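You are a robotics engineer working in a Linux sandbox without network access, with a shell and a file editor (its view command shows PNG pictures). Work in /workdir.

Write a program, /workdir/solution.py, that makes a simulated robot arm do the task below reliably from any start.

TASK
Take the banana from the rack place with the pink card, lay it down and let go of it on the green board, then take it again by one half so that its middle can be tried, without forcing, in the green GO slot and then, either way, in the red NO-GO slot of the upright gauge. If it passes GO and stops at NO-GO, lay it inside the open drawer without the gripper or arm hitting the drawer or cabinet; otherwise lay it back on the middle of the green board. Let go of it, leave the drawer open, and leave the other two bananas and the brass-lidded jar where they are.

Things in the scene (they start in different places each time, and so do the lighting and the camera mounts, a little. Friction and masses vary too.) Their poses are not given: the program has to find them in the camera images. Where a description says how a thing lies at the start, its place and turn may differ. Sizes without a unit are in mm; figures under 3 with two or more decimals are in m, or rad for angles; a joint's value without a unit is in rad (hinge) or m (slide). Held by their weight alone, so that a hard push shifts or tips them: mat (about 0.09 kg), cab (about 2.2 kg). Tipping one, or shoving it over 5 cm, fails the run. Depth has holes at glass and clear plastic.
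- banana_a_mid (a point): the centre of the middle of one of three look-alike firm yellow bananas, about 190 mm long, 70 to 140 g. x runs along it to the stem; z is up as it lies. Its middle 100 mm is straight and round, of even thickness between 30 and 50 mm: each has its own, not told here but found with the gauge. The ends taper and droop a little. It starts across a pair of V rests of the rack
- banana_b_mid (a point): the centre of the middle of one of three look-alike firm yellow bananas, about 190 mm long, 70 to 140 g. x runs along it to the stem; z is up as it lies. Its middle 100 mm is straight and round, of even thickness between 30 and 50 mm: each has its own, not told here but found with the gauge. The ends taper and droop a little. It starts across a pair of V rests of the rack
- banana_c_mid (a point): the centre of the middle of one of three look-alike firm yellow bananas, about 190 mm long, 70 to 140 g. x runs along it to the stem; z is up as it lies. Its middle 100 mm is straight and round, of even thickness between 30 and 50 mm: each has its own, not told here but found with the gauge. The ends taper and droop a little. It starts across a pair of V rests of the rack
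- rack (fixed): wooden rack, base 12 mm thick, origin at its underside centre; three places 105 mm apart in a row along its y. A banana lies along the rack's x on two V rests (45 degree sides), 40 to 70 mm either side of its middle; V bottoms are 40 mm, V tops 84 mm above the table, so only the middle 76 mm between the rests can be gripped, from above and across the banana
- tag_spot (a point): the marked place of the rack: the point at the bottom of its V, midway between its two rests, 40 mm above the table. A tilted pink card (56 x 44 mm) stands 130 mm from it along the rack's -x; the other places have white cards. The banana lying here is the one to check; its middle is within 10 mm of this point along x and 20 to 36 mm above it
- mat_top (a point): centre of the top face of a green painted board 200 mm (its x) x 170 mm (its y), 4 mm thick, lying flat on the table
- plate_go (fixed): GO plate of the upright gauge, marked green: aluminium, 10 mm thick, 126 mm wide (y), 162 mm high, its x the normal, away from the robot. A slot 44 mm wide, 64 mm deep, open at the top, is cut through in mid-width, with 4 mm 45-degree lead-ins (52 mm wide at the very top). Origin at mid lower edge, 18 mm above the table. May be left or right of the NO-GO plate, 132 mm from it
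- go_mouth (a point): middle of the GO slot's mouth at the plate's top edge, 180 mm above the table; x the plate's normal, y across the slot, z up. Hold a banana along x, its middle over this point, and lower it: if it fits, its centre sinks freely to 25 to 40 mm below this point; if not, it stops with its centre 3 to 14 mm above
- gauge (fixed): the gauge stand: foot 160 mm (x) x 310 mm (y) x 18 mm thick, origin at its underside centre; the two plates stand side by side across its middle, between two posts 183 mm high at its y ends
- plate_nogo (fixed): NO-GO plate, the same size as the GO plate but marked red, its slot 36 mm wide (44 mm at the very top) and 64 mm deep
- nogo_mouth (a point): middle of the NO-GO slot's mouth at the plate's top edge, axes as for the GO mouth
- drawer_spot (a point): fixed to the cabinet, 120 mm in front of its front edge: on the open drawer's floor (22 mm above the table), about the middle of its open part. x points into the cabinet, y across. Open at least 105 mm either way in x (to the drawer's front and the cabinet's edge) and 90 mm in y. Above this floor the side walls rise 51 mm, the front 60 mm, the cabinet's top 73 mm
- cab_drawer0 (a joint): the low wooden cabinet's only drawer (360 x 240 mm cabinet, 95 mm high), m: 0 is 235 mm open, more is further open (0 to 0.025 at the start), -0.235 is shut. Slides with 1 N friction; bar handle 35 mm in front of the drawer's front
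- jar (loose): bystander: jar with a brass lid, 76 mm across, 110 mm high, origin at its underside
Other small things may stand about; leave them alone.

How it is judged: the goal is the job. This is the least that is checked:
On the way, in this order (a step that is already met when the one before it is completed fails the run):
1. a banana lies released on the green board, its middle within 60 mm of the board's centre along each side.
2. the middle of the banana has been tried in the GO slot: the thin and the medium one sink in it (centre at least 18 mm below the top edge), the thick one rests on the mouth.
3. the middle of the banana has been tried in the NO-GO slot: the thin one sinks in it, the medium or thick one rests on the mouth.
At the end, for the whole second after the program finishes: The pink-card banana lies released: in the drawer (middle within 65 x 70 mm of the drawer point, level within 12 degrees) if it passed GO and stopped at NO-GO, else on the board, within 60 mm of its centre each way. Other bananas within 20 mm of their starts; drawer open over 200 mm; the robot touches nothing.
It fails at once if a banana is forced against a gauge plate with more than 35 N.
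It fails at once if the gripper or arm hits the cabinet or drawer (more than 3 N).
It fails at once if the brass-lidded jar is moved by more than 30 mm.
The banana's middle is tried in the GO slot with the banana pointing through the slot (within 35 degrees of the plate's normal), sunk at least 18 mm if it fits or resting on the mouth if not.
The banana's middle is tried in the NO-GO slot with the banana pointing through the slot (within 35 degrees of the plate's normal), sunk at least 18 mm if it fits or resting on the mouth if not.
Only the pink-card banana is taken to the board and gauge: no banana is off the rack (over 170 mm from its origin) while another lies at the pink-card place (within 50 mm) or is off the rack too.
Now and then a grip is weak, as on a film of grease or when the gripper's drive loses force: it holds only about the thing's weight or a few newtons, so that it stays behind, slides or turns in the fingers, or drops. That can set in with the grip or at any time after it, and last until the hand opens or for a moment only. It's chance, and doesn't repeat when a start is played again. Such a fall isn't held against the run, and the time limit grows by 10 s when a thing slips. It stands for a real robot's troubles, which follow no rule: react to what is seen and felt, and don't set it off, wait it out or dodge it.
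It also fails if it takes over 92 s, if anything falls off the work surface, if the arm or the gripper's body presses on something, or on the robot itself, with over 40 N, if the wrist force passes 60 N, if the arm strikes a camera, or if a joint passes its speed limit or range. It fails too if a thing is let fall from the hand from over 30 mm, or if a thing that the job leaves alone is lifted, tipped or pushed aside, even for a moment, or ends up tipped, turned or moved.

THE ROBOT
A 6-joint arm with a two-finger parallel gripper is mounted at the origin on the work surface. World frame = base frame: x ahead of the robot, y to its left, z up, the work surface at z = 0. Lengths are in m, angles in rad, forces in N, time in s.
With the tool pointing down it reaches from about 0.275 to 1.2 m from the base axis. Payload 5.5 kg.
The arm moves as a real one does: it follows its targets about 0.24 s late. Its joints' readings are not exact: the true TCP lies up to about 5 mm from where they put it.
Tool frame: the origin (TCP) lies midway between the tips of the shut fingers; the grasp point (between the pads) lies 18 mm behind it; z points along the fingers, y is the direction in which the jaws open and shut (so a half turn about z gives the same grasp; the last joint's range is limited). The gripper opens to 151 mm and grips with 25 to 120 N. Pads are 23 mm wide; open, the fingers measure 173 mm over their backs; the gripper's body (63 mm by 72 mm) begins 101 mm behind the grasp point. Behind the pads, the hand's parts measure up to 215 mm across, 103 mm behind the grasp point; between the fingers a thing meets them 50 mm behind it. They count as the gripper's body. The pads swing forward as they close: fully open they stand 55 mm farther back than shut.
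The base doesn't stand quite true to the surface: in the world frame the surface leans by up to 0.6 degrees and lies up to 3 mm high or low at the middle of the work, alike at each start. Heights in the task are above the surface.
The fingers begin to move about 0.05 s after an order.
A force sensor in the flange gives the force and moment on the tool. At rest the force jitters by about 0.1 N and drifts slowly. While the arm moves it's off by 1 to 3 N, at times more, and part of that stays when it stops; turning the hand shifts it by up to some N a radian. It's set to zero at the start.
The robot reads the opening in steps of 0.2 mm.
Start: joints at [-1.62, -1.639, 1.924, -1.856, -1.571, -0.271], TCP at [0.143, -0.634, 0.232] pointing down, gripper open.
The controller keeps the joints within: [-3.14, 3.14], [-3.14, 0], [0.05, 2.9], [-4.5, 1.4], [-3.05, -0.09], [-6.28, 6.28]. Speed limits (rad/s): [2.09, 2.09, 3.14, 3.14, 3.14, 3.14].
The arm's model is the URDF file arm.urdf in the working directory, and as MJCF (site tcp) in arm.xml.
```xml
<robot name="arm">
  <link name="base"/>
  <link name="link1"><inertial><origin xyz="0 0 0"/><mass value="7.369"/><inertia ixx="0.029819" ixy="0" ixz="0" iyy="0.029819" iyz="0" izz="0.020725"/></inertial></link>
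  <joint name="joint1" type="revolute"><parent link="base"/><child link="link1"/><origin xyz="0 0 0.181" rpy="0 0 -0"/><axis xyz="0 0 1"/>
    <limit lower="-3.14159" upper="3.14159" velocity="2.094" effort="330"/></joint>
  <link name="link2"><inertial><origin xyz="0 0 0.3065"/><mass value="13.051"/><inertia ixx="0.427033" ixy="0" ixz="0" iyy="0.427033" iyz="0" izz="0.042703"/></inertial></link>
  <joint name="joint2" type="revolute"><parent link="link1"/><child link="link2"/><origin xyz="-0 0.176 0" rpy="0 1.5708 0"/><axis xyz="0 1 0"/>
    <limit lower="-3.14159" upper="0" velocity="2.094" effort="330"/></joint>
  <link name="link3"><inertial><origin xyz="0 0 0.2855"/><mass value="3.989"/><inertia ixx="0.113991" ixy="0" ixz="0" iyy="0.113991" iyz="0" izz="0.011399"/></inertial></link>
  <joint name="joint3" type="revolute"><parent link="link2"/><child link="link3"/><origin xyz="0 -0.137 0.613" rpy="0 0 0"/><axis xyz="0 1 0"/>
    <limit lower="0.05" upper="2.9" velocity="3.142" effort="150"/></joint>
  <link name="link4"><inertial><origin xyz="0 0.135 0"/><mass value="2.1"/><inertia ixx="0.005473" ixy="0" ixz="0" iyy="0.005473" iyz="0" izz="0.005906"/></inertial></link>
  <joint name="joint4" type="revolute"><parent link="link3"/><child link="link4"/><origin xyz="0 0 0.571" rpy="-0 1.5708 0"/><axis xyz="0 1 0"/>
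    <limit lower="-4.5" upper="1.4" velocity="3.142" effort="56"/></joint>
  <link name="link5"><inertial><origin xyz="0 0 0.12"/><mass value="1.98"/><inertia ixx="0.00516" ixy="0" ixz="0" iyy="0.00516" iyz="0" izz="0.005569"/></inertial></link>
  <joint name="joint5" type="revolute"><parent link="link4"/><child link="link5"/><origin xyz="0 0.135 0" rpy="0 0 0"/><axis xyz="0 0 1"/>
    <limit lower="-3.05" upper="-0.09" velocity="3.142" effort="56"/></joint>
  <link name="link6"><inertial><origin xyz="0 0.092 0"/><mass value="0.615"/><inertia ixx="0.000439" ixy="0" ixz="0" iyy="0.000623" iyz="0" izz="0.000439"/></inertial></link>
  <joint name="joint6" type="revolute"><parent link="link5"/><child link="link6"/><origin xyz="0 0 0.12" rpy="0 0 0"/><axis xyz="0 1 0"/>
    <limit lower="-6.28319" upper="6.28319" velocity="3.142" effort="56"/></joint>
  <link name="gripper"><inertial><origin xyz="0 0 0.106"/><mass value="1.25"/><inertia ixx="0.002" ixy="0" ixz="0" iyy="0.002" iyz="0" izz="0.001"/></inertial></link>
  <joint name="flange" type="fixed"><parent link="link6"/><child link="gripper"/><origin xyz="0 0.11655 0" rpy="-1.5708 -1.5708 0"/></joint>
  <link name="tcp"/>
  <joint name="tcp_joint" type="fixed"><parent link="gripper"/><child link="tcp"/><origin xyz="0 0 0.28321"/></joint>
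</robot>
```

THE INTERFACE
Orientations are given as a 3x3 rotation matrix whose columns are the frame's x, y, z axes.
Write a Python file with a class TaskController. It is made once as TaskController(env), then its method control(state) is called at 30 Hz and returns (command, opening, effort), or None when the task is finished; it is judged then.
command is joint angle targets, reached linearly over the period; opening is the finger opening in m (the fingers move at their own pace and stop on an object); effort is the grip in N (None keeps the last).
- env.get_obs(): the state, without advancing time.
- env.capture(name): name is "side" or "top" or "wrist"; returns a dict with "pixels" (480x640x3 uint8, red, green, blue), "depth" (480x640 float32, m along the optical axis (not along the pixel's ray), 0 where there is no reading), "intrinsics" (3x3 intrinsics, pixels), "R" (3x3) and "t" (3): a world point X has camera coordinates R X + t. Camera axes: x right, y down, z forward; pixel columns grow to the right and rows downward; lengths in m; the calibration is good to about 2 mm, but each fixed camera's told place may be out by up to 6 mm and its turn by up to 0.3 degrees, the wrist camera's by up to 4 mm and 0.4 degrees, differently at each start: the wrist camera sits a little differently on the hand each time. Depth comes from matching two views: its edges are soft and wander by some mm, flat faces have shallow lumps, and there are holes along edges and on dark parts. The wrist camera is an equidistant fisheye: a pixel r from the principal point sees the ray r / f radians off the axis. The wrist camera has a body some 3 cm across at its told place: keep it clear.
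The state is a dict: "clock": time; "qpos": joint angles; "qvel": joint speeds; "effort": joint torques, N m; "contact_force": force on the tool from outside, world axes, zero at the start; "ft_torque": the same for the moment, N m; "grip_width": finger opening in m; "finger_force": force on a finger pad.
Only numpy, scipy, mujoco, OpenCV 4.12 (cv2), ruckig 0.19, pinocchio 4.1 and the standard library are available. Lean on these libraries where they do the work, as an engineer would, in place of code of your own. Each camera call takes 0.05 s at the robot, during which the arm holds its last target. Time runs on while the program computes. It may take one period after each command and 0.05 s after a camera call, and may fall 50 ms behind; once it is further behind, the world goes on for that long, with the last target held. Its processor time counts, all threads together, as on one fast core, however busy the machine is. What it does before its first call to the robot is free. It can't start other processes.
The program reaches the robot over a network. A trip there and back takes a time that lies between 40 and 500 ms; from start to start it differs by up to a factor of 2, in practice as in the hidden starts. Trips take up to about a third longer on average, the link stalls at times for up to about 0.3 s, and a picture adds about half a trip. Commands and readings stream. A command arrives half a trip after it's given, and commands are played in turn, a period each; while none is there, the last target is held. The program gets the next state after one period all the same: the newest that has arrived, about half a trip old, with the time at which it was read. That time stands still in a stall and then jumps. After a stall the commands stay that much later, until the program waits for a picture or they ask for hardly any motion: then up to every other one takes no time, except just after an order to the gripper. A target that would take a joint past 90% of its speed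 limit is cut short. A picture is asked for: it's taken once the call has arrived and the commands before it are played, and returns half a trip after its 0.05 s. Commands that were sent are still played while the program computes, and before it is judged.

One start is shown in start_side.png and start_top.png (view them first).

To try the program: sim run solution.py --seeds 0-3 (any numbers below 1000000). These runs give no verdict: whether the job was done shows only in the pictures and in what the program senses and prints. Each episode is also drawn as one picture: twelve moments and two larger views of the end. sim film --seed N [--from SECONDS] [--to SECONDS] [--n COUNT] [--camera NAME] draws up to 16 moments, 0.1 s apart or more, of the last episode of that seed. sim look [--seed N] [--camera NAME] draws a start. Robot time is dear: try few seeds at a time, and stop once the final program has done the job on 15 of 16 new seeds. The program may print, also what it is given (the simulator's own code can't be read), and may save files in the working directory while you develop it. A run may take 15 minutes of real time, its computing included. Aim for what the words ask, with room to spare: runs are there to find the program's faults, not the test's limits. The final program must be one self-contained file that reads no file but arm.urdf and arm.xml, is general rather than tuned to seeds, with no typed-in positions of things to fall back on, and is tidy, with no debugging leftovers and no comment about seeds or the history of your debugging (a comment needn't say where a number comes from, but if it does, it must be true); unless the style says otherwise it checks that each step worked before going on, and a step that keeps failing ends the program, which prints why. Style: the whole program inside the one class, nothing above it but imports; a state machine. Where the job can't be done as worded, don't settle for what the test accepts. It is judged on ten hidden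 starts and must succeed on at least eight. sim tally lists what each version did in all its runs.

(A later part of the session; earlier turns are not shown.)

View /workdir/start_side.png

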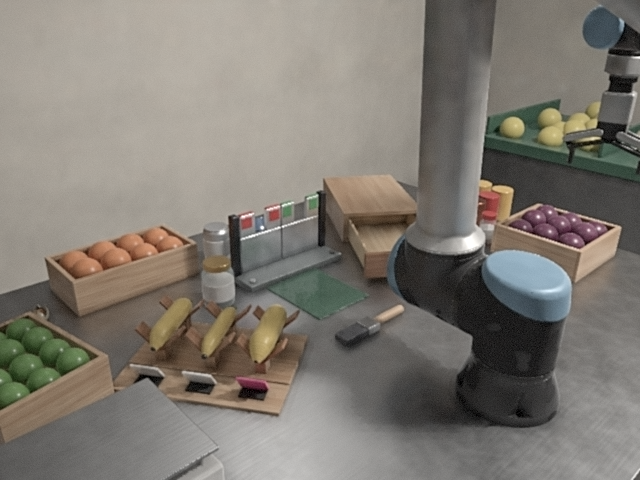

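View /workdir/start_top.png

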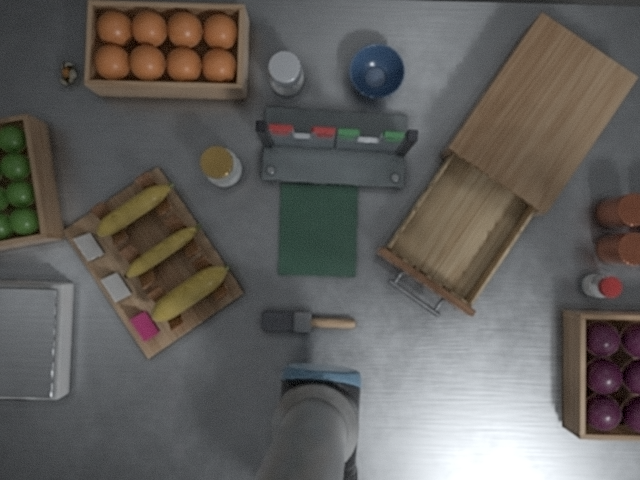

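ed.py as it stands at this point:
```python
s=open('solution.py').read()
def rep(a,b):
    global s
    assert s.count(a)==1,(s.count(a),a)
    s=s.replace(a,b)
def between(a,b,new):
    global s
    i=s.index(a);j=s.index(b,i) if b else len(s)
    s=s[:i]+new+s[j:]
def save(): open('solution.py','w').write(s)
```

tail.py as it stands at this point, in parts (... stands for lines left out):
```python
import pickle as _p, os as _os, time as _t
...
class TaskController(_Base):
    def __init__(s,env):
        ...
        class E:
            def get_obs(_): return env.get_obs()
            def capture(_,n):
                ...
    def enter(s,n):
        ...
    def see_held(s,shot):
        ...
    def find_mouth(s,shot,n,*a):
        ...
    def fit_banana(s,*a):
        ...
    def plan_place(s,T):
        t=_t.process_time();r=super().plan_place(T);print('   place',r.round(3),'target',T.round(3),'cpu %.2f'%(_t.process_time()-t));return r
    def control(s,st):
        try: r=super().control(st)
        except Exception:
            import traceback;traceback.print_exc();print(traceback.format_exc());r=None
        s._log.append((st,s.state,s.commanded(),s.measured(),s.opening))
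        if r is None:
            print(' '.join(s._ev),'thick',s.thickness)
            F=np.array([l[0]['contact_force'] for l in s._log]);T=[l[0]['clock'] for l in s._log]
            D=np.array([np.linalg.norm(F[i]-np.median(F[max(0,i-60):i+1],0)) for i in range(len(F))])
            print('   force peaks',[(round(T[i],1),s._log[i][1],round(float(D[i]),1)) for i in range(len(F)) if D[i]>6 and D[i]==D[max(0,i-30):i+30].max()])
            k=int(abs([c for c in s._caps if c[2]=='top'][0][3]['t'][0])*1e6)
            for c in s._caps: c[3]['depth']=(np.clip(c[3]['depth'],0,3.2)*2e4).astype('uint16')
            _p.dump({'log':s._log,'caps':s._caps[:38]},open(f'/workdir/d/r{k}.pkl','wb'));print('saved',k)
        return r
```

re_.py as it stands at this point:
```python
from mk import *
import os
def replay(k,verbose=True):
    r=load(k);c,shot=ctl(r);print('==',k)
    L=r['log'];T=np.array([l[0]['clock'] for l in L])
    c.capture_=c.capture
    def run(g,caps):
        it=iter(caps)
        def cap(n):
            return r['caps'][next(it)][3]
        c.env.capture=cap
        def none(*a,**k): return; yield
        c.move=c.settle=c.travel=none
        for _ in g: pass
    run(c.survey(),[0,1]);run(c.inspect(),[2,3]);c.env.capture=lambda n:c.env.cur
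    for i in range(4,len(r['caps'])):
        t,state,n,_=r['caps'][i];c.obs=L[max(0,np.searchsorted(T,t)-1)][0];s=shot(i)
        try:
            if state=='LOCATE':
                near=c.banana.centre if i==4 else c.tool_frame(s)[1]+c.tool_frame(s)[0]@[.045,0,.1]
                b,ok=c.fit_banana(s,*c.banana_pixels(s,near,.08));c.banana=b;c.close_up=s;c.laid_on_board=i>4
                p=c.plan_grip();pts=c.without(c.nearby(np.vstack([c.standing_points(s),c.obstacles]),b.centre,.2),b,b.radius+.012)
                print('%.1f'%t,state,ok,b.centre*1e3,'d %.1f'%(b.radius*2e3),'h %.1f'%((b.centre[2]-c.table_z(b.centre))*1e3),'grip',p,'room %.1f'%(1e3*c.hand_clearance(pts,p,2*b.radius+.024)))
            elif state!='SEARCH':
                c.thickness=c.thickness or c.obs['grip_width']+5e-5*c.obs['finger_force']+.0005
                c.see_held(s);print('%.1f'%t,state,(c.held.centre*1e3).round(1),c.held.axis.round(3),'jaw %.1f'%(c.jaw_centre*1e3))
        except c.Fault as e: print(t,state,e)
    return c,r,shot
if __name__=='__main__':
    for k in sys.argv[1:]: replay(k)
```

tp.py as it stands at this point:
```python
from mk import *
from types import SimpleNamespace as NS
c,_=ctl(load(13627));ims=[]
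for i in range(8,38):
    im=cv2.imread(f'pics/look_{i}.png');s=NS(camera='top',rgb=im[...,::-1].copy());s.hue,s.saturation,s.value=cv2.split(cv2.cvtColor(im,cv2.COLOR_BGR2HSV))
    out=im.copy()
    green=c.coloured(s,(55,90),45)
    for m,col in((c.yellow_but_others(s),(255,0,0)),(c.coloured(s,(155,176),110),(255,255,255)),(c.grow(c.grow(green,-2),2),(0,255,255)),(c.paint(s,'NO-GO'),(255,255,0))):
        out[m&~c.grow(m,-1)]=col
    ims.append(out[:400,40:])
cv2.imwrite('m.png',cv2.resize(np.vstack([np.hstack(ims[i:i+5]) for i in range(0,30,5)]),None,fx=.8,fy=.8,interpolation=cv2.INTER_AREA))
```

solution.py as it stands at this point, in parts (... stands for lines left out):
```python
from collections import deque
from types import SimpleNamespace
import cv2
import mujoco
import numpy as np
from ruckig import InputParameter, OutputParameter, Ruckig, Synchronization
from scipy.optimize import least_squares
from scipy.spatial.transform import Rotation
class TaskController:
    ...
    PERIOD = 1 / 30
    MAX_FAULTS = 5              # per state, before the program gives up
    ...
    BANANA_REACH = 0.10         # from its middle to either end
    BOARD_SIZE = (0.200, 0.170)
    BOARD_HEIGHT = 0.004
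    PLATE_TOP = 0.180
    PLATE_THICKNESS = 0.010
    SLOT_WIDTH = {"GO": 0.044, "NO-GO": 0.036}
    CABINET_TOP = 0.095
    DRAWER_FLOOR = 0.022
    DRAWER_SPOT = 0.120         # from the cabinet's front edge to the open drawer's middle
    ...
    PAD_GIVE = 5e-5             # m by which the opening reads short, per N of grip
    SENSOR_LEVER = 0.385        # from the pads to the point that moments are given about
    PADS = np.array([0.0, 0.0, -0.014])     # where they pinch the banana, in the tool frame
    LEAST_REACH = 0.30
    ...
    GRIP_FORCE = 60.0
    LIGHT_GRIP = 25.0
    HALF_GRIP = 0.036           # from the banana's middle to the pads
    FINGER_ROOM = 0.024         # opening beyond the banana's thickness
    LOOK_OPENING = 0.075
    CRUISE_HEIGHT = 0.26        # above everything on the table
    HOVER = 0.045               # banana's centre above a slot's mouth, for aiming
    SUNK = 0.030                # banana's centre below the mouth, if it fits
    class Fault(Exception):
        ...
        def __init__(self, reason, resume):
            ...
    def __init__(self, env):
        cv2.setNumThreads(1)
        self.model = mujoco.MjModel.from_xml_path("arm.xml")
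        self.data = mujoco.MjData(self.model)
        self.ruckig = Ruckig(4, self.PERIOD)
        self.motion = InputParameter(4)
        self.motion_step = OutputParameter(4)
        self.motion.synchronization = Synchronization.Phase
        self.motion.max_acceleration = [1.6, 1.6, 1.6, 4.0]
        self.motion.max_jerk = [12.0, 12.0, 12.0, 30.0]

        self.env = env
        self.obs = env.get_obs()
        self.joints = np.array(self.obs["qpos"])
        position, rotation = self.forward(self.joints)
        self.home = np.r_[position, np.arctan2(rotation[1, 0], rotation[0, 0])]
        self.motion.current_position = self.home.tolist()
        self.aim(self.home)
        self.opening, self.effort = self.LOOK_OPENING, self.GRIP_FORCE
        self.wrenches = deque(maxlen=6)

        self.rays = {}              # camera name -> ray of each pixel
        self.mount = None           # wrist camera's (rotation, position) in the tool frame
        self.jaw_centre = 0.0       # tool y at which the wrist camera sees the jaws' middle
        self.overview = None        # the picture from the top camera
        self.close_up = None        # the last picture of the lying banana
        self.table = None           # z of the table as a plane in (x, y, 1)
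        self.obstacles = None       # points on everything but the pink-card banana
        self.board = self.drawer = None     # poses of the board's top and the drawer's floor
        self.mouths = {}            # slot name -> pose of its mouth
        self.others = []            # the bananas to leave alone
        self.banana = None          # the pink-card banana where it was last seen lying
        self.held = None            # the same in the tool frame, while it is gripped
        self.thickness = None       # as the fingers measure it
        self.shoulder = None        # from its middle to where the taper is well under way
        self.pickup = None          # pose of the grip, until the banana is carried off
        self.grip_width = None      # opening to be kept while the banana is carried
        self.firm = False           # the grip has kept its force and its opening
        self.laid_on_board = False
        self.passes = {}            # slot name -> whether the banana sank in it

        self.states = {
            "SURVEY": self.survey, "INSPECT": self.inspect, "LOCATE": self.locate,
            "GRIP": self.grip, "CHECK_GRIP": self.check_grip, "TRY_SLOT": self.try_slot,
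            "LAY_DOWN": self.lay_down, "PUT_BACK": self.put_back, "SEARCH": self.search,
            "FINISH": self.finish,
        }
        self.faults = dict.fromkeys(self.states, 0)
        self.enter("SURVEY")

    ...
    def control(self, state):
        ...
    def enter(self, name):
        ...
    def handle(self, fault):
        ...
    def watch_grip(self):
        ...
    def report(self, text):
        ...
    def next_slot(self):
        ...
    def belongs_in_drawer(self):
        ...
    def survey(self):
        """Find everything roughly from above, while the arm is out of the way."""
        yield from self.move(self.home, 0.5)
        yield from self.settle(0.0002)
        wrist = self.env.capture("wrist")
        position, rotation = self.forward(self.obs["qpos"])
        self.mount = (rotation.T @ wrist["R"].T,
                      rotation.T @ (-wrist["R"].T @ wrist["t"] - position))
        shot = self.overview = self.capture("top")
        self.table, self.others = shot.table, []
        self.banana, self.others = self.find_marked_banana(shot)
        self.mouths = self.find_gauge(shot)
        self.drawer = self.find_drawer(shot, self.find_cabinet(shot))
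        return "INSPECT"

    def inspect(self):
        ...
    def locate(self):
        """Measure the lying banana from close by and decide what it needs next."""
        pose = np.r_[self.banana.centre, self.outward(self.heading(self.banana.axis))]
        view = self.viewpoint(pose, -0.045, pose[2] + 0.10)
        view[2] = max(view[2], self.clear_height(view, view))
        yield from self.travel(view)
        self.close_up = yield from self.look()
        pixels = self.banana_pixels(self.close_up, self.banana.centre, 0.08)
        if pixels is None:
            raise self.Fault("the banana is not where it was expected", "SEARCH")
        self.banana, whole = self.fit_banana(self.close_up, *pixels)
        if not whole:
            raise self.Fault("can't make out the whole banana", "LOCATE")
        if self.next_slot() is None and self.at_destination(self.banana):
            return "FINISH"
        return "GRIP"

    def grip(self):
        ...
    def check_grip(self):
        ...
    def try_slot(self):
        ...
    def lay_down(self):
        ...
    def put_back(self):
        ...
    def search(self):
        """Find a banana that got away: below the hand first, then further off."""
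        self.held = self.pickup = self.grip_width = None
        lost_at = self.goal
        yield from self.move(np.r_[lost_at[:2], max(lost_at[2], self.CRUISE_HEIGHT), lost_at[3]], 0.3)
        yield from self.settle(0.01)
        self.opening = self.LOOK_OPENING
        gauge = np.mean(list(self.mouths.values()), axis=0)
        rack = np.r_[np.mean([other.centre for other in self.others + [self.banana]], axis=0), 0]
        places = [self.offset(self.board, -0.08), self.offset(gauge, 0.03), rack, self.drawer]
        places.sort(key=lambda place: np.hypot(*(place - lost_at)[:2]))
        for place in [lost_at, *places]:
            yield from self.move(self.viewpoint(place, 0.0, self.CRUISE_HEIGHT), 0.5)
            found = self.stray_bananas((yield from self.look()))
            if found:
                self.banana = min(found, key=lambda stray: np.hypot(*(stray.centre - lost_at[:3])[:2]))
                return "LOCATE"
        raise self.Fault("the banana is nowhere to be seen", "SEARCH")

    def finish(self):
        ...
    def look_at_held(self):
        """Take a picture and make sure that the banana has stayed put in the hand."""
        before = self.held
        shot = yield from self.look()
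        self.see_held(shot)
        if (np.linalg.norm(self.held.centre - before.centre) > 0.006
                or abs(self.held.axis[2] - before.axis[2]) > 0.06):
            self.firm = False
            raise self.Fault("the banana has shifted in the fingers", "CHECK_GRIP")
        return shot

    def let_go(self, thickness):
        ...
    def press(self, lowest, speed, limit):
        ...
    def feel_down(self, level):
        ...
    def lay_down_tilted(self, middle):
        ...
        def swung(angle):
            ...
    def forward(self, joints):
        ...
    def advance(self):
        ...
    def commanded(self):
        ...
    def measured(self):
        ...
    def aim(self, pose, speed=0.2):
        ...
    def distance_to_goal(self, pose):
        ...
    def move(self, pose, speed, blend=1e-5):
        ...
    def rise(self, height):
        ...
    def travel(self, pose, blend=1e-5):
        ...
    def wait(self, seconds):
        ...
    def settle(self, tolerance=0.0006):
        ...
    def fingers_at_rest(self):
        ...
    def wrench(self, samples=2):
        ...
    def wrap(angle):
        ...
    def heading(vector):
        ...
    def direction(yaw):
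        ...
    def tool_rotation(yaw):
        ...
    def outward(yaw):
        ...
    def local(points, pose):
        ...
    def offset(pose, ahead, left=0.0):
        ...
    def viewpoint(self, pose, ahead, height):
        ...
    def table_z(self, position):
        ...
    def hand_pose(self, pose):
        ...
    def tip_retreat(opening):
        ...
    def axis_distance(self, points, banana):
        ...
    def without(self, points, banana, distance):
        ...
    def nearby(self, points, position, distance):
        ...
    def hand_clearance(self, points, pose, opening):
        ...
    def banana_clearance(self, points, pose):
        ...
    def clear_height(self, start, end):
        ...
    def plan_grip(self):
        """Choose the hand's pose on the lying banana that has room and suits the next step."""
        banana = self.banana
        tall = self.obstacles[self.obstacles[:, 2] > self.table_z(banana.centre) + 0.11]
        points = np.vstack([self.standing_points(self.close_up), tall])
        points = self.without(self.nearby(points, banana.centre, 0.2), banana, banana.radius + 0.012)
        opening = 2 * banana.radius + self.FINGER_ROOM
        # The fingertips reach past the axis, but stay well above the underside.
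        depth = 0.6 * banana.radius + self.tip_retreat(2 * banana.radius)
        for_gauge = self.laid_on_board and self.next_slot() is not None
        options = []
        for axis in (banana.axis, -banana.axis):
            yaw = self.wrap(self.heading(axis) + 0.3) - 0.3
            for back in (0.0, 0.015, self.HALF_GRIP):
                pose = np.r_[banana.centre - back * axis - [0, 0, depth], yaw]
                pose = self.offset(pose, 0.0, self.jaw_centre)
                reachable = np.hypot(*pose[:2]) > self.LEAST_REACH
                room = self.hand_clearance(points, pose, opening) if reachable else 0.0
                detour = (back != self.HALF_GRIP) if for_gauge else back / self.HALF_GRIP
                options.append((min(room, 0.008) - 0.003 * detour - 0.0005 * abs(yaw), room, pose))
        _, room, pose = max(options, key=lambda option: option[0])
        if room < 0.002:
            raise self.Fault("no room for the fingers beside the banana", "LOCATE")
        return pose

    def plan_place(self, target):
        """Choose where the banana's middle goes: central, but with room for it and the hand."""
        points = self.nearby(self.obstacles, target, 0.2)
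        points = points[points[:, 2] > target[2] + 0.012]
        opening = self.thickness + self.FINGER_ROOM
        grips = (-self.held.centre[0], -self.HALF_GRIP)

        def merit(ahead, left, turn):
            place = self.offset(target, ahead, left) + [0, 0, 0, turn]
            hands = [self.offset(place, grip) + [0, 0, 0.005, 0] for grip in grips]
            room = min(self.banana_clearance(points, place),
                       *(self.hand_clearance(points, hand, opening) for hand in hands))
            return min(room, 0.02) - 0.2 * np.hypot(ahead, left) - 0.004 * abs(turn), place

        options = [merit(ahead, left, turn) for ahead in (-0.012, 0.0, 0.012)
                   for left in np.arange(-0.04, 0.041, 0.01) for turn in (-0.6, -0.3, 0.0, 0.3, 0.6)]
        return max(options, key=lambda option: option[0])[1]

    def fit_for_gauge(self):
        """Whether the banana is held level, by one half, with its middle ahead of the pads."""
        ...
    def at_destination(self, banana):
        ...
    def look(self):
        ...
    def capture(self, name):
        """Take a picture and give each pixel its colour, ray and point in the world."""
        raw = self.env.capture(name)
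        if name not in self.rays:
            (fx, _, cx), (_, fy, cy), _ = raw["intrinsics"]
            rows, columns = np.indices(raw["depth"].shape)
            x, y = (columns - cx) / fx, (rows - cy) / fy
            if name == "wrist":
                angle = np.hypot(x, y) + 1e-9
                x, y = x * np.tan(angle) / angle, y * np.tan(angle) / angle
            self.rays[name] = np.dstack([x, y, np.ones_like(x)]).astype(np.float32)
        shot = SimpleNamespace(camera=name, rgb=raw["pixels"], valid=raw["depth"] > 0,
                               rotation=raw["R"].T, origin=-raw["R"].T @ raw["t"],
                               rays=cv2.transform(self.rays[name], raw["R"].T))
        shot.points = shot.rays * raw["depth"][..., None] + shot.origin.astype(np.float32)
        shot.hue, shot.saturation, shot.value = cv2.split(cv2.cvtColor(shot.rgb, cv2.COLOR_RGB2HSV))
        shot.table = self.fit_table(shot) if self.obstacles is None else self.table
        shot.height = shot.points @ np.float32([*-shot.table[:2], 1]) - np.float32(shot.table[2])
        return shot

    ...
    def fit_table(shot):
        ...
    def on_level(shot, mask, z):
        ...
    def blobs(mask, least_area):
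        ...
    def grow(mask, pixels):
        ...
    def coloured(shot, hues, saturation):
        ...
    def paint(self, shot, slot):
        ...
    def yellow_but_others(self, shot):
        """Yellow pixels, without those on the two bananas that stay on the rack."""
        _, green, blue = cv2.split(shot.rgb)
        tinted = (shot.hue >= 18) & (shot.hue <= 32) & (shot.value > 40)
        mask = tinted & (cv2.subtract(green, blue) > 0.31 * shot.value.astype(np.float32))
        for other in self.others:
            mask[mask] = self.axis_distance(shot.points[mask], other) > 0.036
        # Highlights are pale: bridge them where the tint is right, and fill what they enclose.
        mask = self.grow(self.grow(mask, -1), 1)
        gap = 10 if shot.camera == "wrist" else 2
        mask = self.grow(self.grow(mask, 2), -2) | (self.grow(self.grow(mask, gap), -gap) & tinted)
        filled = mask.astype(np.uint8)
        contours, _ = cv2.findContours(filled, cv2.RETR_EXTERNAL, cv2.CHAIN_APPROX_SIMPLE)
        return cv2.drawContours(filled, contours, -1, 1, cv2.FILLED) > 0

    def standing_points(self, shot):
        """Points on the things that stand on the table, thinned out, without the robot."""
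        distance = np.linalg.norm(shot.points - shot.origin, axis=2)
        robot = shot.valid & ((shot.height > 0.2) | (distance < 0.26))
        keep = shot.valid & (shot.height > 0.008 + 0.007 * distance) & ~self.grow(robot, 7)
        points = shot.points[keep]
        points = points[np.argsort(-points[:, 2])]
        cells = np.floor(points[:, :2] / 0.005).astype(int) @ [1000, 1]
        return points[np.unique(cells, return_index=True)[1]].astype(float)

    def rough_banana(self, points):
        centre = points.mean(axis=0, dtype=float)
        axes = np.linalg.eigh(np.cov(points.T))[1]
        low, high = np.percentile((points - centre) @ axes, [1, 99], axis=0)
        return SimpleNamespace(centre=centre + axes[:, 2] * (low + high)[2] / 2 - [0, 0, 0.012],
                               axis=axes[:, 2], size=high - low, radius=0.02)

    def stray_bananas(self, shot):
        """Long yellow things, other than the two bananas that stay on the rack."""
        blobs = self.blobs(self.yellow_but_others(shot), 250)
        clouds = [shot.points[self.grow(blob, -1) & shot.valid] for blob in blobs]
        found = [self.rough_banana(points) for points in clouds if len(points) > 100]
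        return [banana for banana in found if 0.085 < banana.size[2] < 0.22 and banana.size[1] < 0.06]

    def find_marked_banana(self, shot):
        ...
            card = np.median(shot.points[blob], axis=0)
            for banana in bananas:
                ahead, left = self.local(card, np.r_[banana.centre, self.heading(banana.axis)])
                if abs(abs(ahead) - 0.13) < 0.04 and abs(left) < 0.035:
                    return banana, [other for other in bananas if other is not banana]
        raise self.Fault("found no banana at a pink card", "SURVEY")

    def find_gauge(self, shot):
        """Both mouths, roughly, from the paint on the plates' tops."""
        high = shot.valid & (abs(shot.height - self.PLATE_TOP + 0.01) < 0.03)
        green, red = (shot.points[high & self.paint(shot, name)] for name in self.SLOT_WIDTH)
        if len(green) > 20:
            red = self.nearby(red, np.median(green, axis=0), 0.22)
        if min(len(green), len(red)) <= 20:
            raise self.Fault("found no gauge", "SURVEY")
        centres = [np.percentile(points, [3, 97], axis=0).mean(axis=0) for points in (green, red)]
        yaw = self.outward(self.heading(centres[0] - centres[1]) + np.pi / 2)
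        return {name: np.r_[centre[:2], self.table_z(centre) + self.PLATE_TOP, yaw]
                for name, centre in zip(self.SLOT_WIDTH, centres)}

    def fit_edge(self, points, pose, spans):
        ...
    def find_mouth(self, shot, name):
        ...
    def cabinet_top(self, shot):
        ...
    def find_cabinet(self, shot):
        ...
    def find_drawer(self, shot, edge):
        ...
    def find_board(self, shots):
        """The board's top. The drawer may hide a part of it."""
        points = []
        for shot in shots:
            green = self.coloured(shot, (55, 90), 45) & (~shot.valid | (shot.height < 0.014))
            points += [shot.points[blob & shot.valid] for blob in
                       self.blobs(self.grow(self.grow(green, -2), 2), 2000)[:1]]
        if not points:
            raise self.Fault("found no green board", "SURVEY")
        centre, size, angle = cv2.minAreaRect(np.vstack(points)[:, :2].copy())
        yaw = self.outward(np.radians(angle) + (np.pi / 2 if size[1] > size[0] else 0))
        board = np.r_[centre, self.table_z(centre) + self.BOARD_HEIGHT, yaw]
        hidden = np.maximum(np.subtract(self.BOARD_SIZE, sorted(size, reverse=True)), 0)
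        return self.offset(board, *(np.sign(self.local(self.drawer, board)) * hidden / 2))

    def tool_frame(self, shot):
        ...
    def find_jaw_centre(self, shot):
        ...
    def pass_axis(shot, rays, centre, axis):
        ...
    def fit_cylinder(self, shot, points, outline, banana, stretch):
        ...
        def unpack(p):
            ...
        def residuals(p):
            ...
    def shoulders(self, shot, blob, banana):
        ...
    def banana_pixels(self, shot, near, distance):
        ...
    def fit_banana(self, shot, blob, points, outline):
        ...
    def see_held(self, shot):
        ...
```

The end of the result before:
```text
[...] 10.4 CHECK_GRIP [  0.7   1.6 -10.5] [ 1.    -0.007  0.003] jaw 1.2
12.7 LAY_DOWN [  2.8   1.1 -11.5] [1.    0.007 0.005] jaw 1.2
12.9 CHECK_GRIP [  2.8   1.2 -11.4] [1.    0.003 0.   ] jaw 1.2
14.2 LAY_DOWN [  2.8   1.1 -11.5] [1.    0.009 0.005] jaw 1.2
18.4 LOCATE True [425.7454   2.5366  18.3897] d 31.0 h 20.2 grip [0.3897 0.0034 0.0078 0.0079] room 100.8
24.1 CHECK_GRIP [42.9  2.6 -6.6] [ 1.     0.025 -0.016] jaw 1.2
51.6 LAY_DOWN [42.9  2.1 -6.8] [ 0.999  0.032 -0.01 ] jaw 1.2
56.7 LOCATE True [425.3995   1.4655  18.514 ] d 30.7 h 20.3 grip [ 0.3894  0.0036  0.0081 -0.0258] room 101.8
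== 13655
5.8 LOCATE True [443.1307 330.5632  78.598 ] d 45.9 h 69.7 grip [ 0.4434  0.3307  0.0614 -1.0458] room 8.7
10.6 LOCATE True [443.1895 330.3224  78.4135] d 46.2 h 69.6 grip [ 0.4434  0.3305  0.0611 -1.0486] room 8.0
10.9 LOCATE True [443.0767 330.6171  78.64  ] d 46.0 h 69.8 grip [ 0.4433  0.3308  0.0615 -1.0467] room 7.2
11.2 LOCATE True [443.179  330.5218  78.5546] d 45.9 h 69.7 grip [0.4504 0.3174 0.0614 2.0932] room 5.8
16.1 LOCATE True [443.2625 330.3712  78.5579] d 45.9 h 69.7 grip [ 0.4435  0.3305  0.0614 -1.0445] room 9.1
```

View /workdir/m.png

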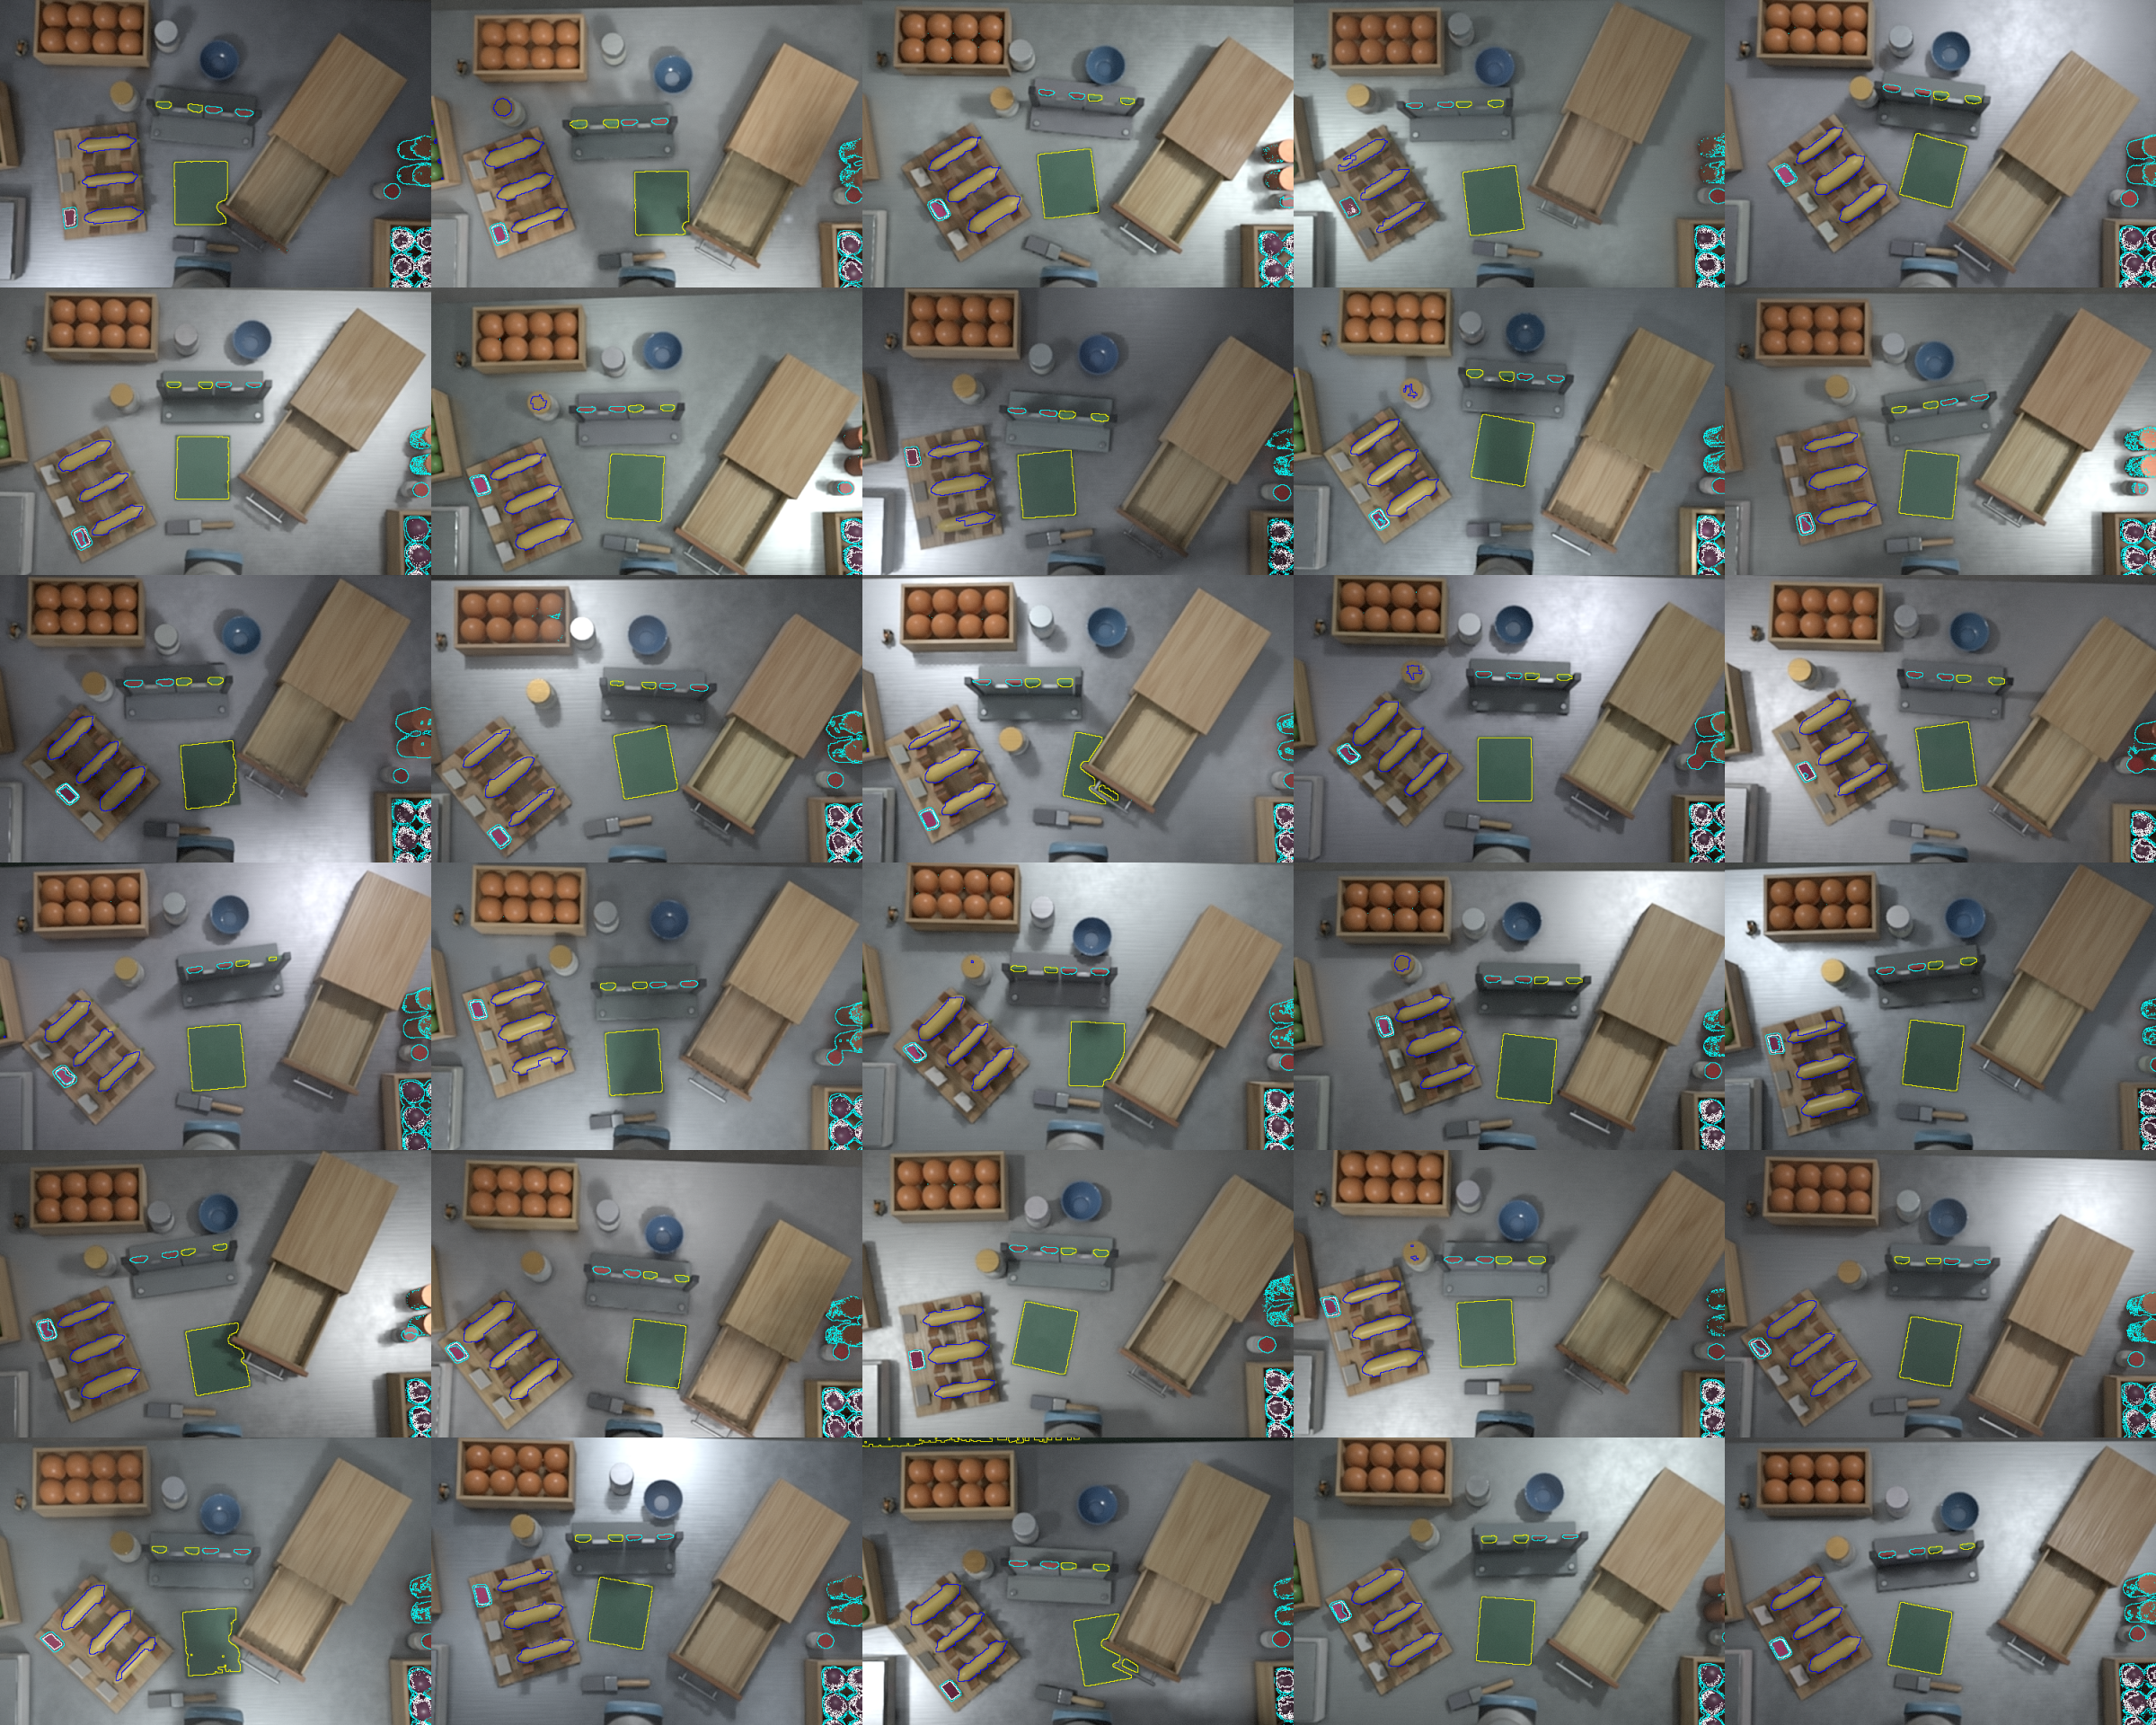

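```bash
cd /workdir; python - <<'E'
from ed import *
rep('''        tinted = (shot.hue >= 18) & (shot.hue <= 32) & (shot.value > 40)
        mask = tinted & (cv2.subtract(green, blue) > 0.31 * shot.value.astype(np.float32))
''','''        tinted = (shot.hue >= 18) & (shot.hue <= 32) & (shot.value > 40)
        mask = tinted & (cv2.subtract(green, blue) > 0.31 * shot.value.astype(np.float32))
''')
rep('''        gap = 10 if shot.camera == "wrist" else 2
        mask = self.grow(self.grow(mask, 2), -2) | (self.grow(self.grow(mask, gap), -gap) & tinted)
''','''        mask = self.grow(self.grow(mask, 2), -2) | (self.grow(self.grow(mask, 10), -10) & tinted)
''')
rep('''shot = SimpleNamespace(camera=name, rgb=raw["pixels"], valid=raw["depth"] > 0,
                               rotation=raw["R"].T, origin=''','''shot = SimpleNamespace(rgb=raw["pixels"], valid=raw["depth"] > 0, rotation=raw["R"].T,
                               origin=''')
between("    def stray_bananas","    def find_gauge",'''    def long_things(self, shot, mask):
        """The parts of a mask that have about a banana's size."""
        clouds = [shot.points[self.grow(blob, -1) & shot.valid] for blob in self.blobs(mask, 250)]
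        found = [self.rough_banana(points) for points in clouds if len(points) > 100]
        return [thing for thing in found if 0.085 < thing.size[2] < 0.22 and thing.size[1] < 0.06]

    def find_marked_banana(self, shot):
        """The banana on the rack that points at the pink card, and the other two."""
        yellow = self.coloured(shot, (19, 34), 60) & shot.valid & (abs(shot.height - 0.08) < 0.035)
        bananas = self.long_things(shot, self.grow(self.grow(yellow, 1), -1) & (shot.height < 0.115))
        pink = self.coloured(shot, (152, 177), 70) & shot.valid & (shot.height < 0.07)
        for blob in self.blobs(pink, 80):
            card = np.median(shot.points[blob], axis=0)
            for banana in bananas:
                pose = np.r_[banana.centre, self.heading(banana.axis)]
                ahead, left = self.local(card, pose)
                if abs(abs(ahead) - 0.13) < 0.045 and abs(left) < 0.035:
                    return banana, [other for other in bananas if other is not banana and np.all(
                        np.abs(self.local(other.centre, pose)) < [0.06, 0.24])]
        raise self.Fault("found no banana at a pink card", "SURVEY")

''')
rep('''            found = self.stray_bananas((yield from self.look()))
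''','''            shot = yield from self.look()
            found = self.long_things(shot, self.yellow_but_others(shot))
''')
rep("self.table, self.others = shot.table, []","self.table = shot.table")
rep('''            green = self.coloured(shot, (55, 90), 45) & (~shot.valid | (shot.height < 0.014))''','''            green = self.coloured(shot, (55, 92), 35) & (~shot.valid | (abs(shot.height) < 0.014))''')
rep('''        self.close_up = yield from self.look()
        pixels = self.banana_pixels(self.close_up, self.banana.centre, 0.08)
''','''        shot = yield from self.look()
        pixels = self.banana_pixels(shot, self.banana.centre, 0.08)
''')
rep('''        self.banana, whole = self.fit_banana(self.close_up, *pixels)
''','''        self.banana, whole = self.fit_banana(shot, *pixels)
        self.surroundings = self.standing_points(shot, pixels[0])
''')
rep("        self.close_up = None        # the last picture of the lying banana\n","")
rep("        self.board = self.drawer = None ","        self.surroundings = None    # the same around the lying banana, from close by\n        self.board = self.drawer = None ")
rep("np.vstack([self.standing_points(self.close_up), tall])","np.vstack([self.surroundings, tall])")
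rep('''    def standing_points(self, shot):''','''    def standing_points(self, shot, ignored=False):''')
rep("& ~self.grow(robot, 7)","& ~self.grow(robot | ignored, 7)")
rep('''                options.append((min(room, 0.008) - 0.003 * detour - 0.0005 * abs(yaw), room, pose))''','''                turn = abs(yaw - self.goal[3])
                options.append((min(room, 0.007) - 0.003 * detour - 0.0007 * turn, room, pose))''')
between("        options = [merit(","        return max(options, key=lambda option: option[0])[1]",'''        options = [merit(ahead, left, turn) for ahead in (-0.03, -0.012, 0.0, 0.012, 0.03)
                   for left in np.linspace(-0.045, 0.045, 9) for turn in (-0.6, -0.3, 0.0, 0.3, 0.6)]
''')
save()
t=open('tail.py').read()
t=t.replace("    def control(s,st):","""    def plan_grip(s):
        p=super().plan_grip();b=s.banana
        print('   grip',p.round(3),'room %.1f'%(1e3*s.hand_clearance(s.without(s.surroundings,b,b.radius+.012),p,2*b.radius+.024)));return p
    def control(s,st):""")
t=t.replace("'cpu %.2f'%(_t.process_time()-t))","'cpu %.2f'%(_t.process_time()-t),'room ban %.1f hand %.1f'%(1e3*s.banana_clearance(s.obstacles[s.obstacles[:,2]>T[2]+.012],r),1e3*s.hand_clearance(s.obstacles[s.obstacles[:,2]>T[2]+.012],s.offset(r,-s.held.centre[0])+[0,0,.005,0],s.thickness+.024)))")
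open('tail.py','w').write(t)
t=open('re_.py').read()
t=t.replace("b,ok=c.fit_banana(s,*c.banana_pixels(s,near,.08));c.banana=b;c.close_up=s;","px=c.banana_pixels(s,near,.08);b,ok=c.fit_banana(s,*px);c.banana=b;c.surroundings=c.standing_points(s,px[0]);c.goal[3]=c.heading(c.tool_frame(s)[0][:,0]);").replace("np.vstack([c.standing_points(s),c.obstacles])","c.surroundings")
t=t.replace("c.env.capture=lambda n:c.env.cur","c.env.capture=lambda n:c.env.cur;print('ban',c.banana.centre,c.banana.size,[o.centre for o in c.others],'board',c.board)")
open('re_.py','w').write(t)
t=open('tp.py').read()
t=t.replace("c.yellow_but_others(s)","c.grow(c.grow(c.coloured(s,(19,34),60),1),-1)").replace("(155,176),110","(152,177),70").replace("(55,90),45","(55,92),35").replace(",(c.paint(s,'NO-GO'),(255,255,0))","").replace("out[:400,40:]","out[130:400,50:410]").replace("fx=.8,fy=.8","fx=1,fy=1")
open('tp.py','w').write(t)
E
python re_.py 24439 9134 13655 2652 13627| grep -E "ban|LOC"; python tp.py
```

View /workdir/m.png

```text
ban [0.4581 0.2721 0.0851] [0.0367 0.0425 0.1629] [array([0.5351, 0.3401, 0.0779]), array([0.3783, 0.2081, 0.0688])] board [ 0.4206 -0.0075  0.0089  0.0799]
5.8 LOCATE True [460.5464 275.1069  77.3793] d 45.5 h 71.2 grip [ 0.459   0.2738  0.0604 -0.8682] room 26.0
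15.8 LOCATE True [419.3436  -7.5341  32.5269] d 45.0 h 27.6 grip [ 0.3837 -0.0127  0.0163  0.0865] room 41.8
38.7 LOCATE True [417.912   -7.6333  32.6251] d 44.9 h 27.7 grip [ 0.3822 -0.0125  0.0162  0.0802] room 41.3
ban [0.4708 0.341  0.06  ] [0.0271 0.0288 0.1591] [array([0.5618, 0.3884, 0.077 ]), array([0.3813, 0.287 , 0.0693])] board [0.4303 0.0011 0.0021 0.0053]
6.2 LOCATE True [467.3486 338.1769  59.56  ] d 31.5 h 60.4 grip [ 0.4683  0.3388  0.0486 -1.0252] room 22.8
18.4 LOCATE True [425.7454   2.5366  18.3897] d 31.0 h 20.2 grip [0.3897 0.0034 0.0078 0.0079] room 100.8
56.7 LOCATE True [425.3995   1.4655  18.514 ] d 30.7 h 20.3 grip [ 0.3894  0.0036  0.0081 -0.0258] room 101.8
ban [0.4433 0.3253 0.0859] [0.0341 0.0462 0.1631] [array([0.3492, 0.2821, 0.0772]), array([0.5339, 0.3788, 0.0658])] board [ 0.4823  0.0245  0.0099 -0.2196]
5.8 LOCATE True [443.1307 330.5632  78.598 ] d 45.9 h 69.7 grip [ 0.4434  0.3307  0.0614 -1.0458] room 27.1
10.6 LOCATE True [443.1895 330.3224  78.4135] d 46.2 h 69.6 grip [ 0.4434  0.3305  0.0611 -1.0486] room 25.3
10.9 LOCATE True [443.0767 330.6171  78.64  ] d 46.0 h 69.8 grip [ 0.4433  0.3308  0.0615 -1.0467] room 25.6
11.2 LOCATE True [443.179  330.5218  78.5546] d 45.9 h 69.7 grip [ 0.4434  0.3307  0.0614 -1.0484] room 26.7
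16.1 LOCATE True [443.2625 330.3712  78.5579] d 45.9 h 69.7 grip [ 0.4435  0.3305  0.0614 -1.0445] room 26.9
ban [0.4437 0.2697 0.0704] [0.0259 0.0297 0.1496] [array([0.5157, 0.3429, 0.086 ]), array([0.377 , 0.1914, 0.0794])] board [ 0.4779 -0.0485  0.0068 -0.1405]
6.1 LOCATE True [442.2895 276.7042  65.9521] d 30.4 h 59.9 grip [ 0.4432  0.2777  0.0554 -0.7352] room 26.4
16.3 LOCATE True [499.1903 -22.3427  22.3579] d 31.7 h 19.6 grip [ 0.4733  0.0027  0.0117 -0.7316] room 27.6
50.7 LOCATE True [497.2402 -21.1482  22.5744] d 31.4 h 19.8 grip [ 0.4716  0.0042  0.0119 -0.741 ] room 26.4
ban [0.4177 0.1855 0.0632] [0.0232 0.0283 0.1508] [array([0.4953, 0.2514, 0.0813]), array([0.5669, 0.3284, 0.0702])] board [ 0.4244 -0.0448  0.006  -0.1432]
5.8 LOCATE True [416.5149 184.3049  63.4914] d 29.2 h 59.7 grip [ 0.4167  0.1845  0.0534 -0.8019] room 27.2
17.2 LOCATE True [422.3496 -45.1442  19.7667] d 31.8 h 17.7 grip [ 0.3868 -0.0394  0.0088 -0.1529] room 71.9
53.1 LOCATE True [427.1433 -45.5868  19.6951] d 31.7 h 17.7 grip [ 0.3915 -0.0402  0.0091 -0.1422] room 73.2
```

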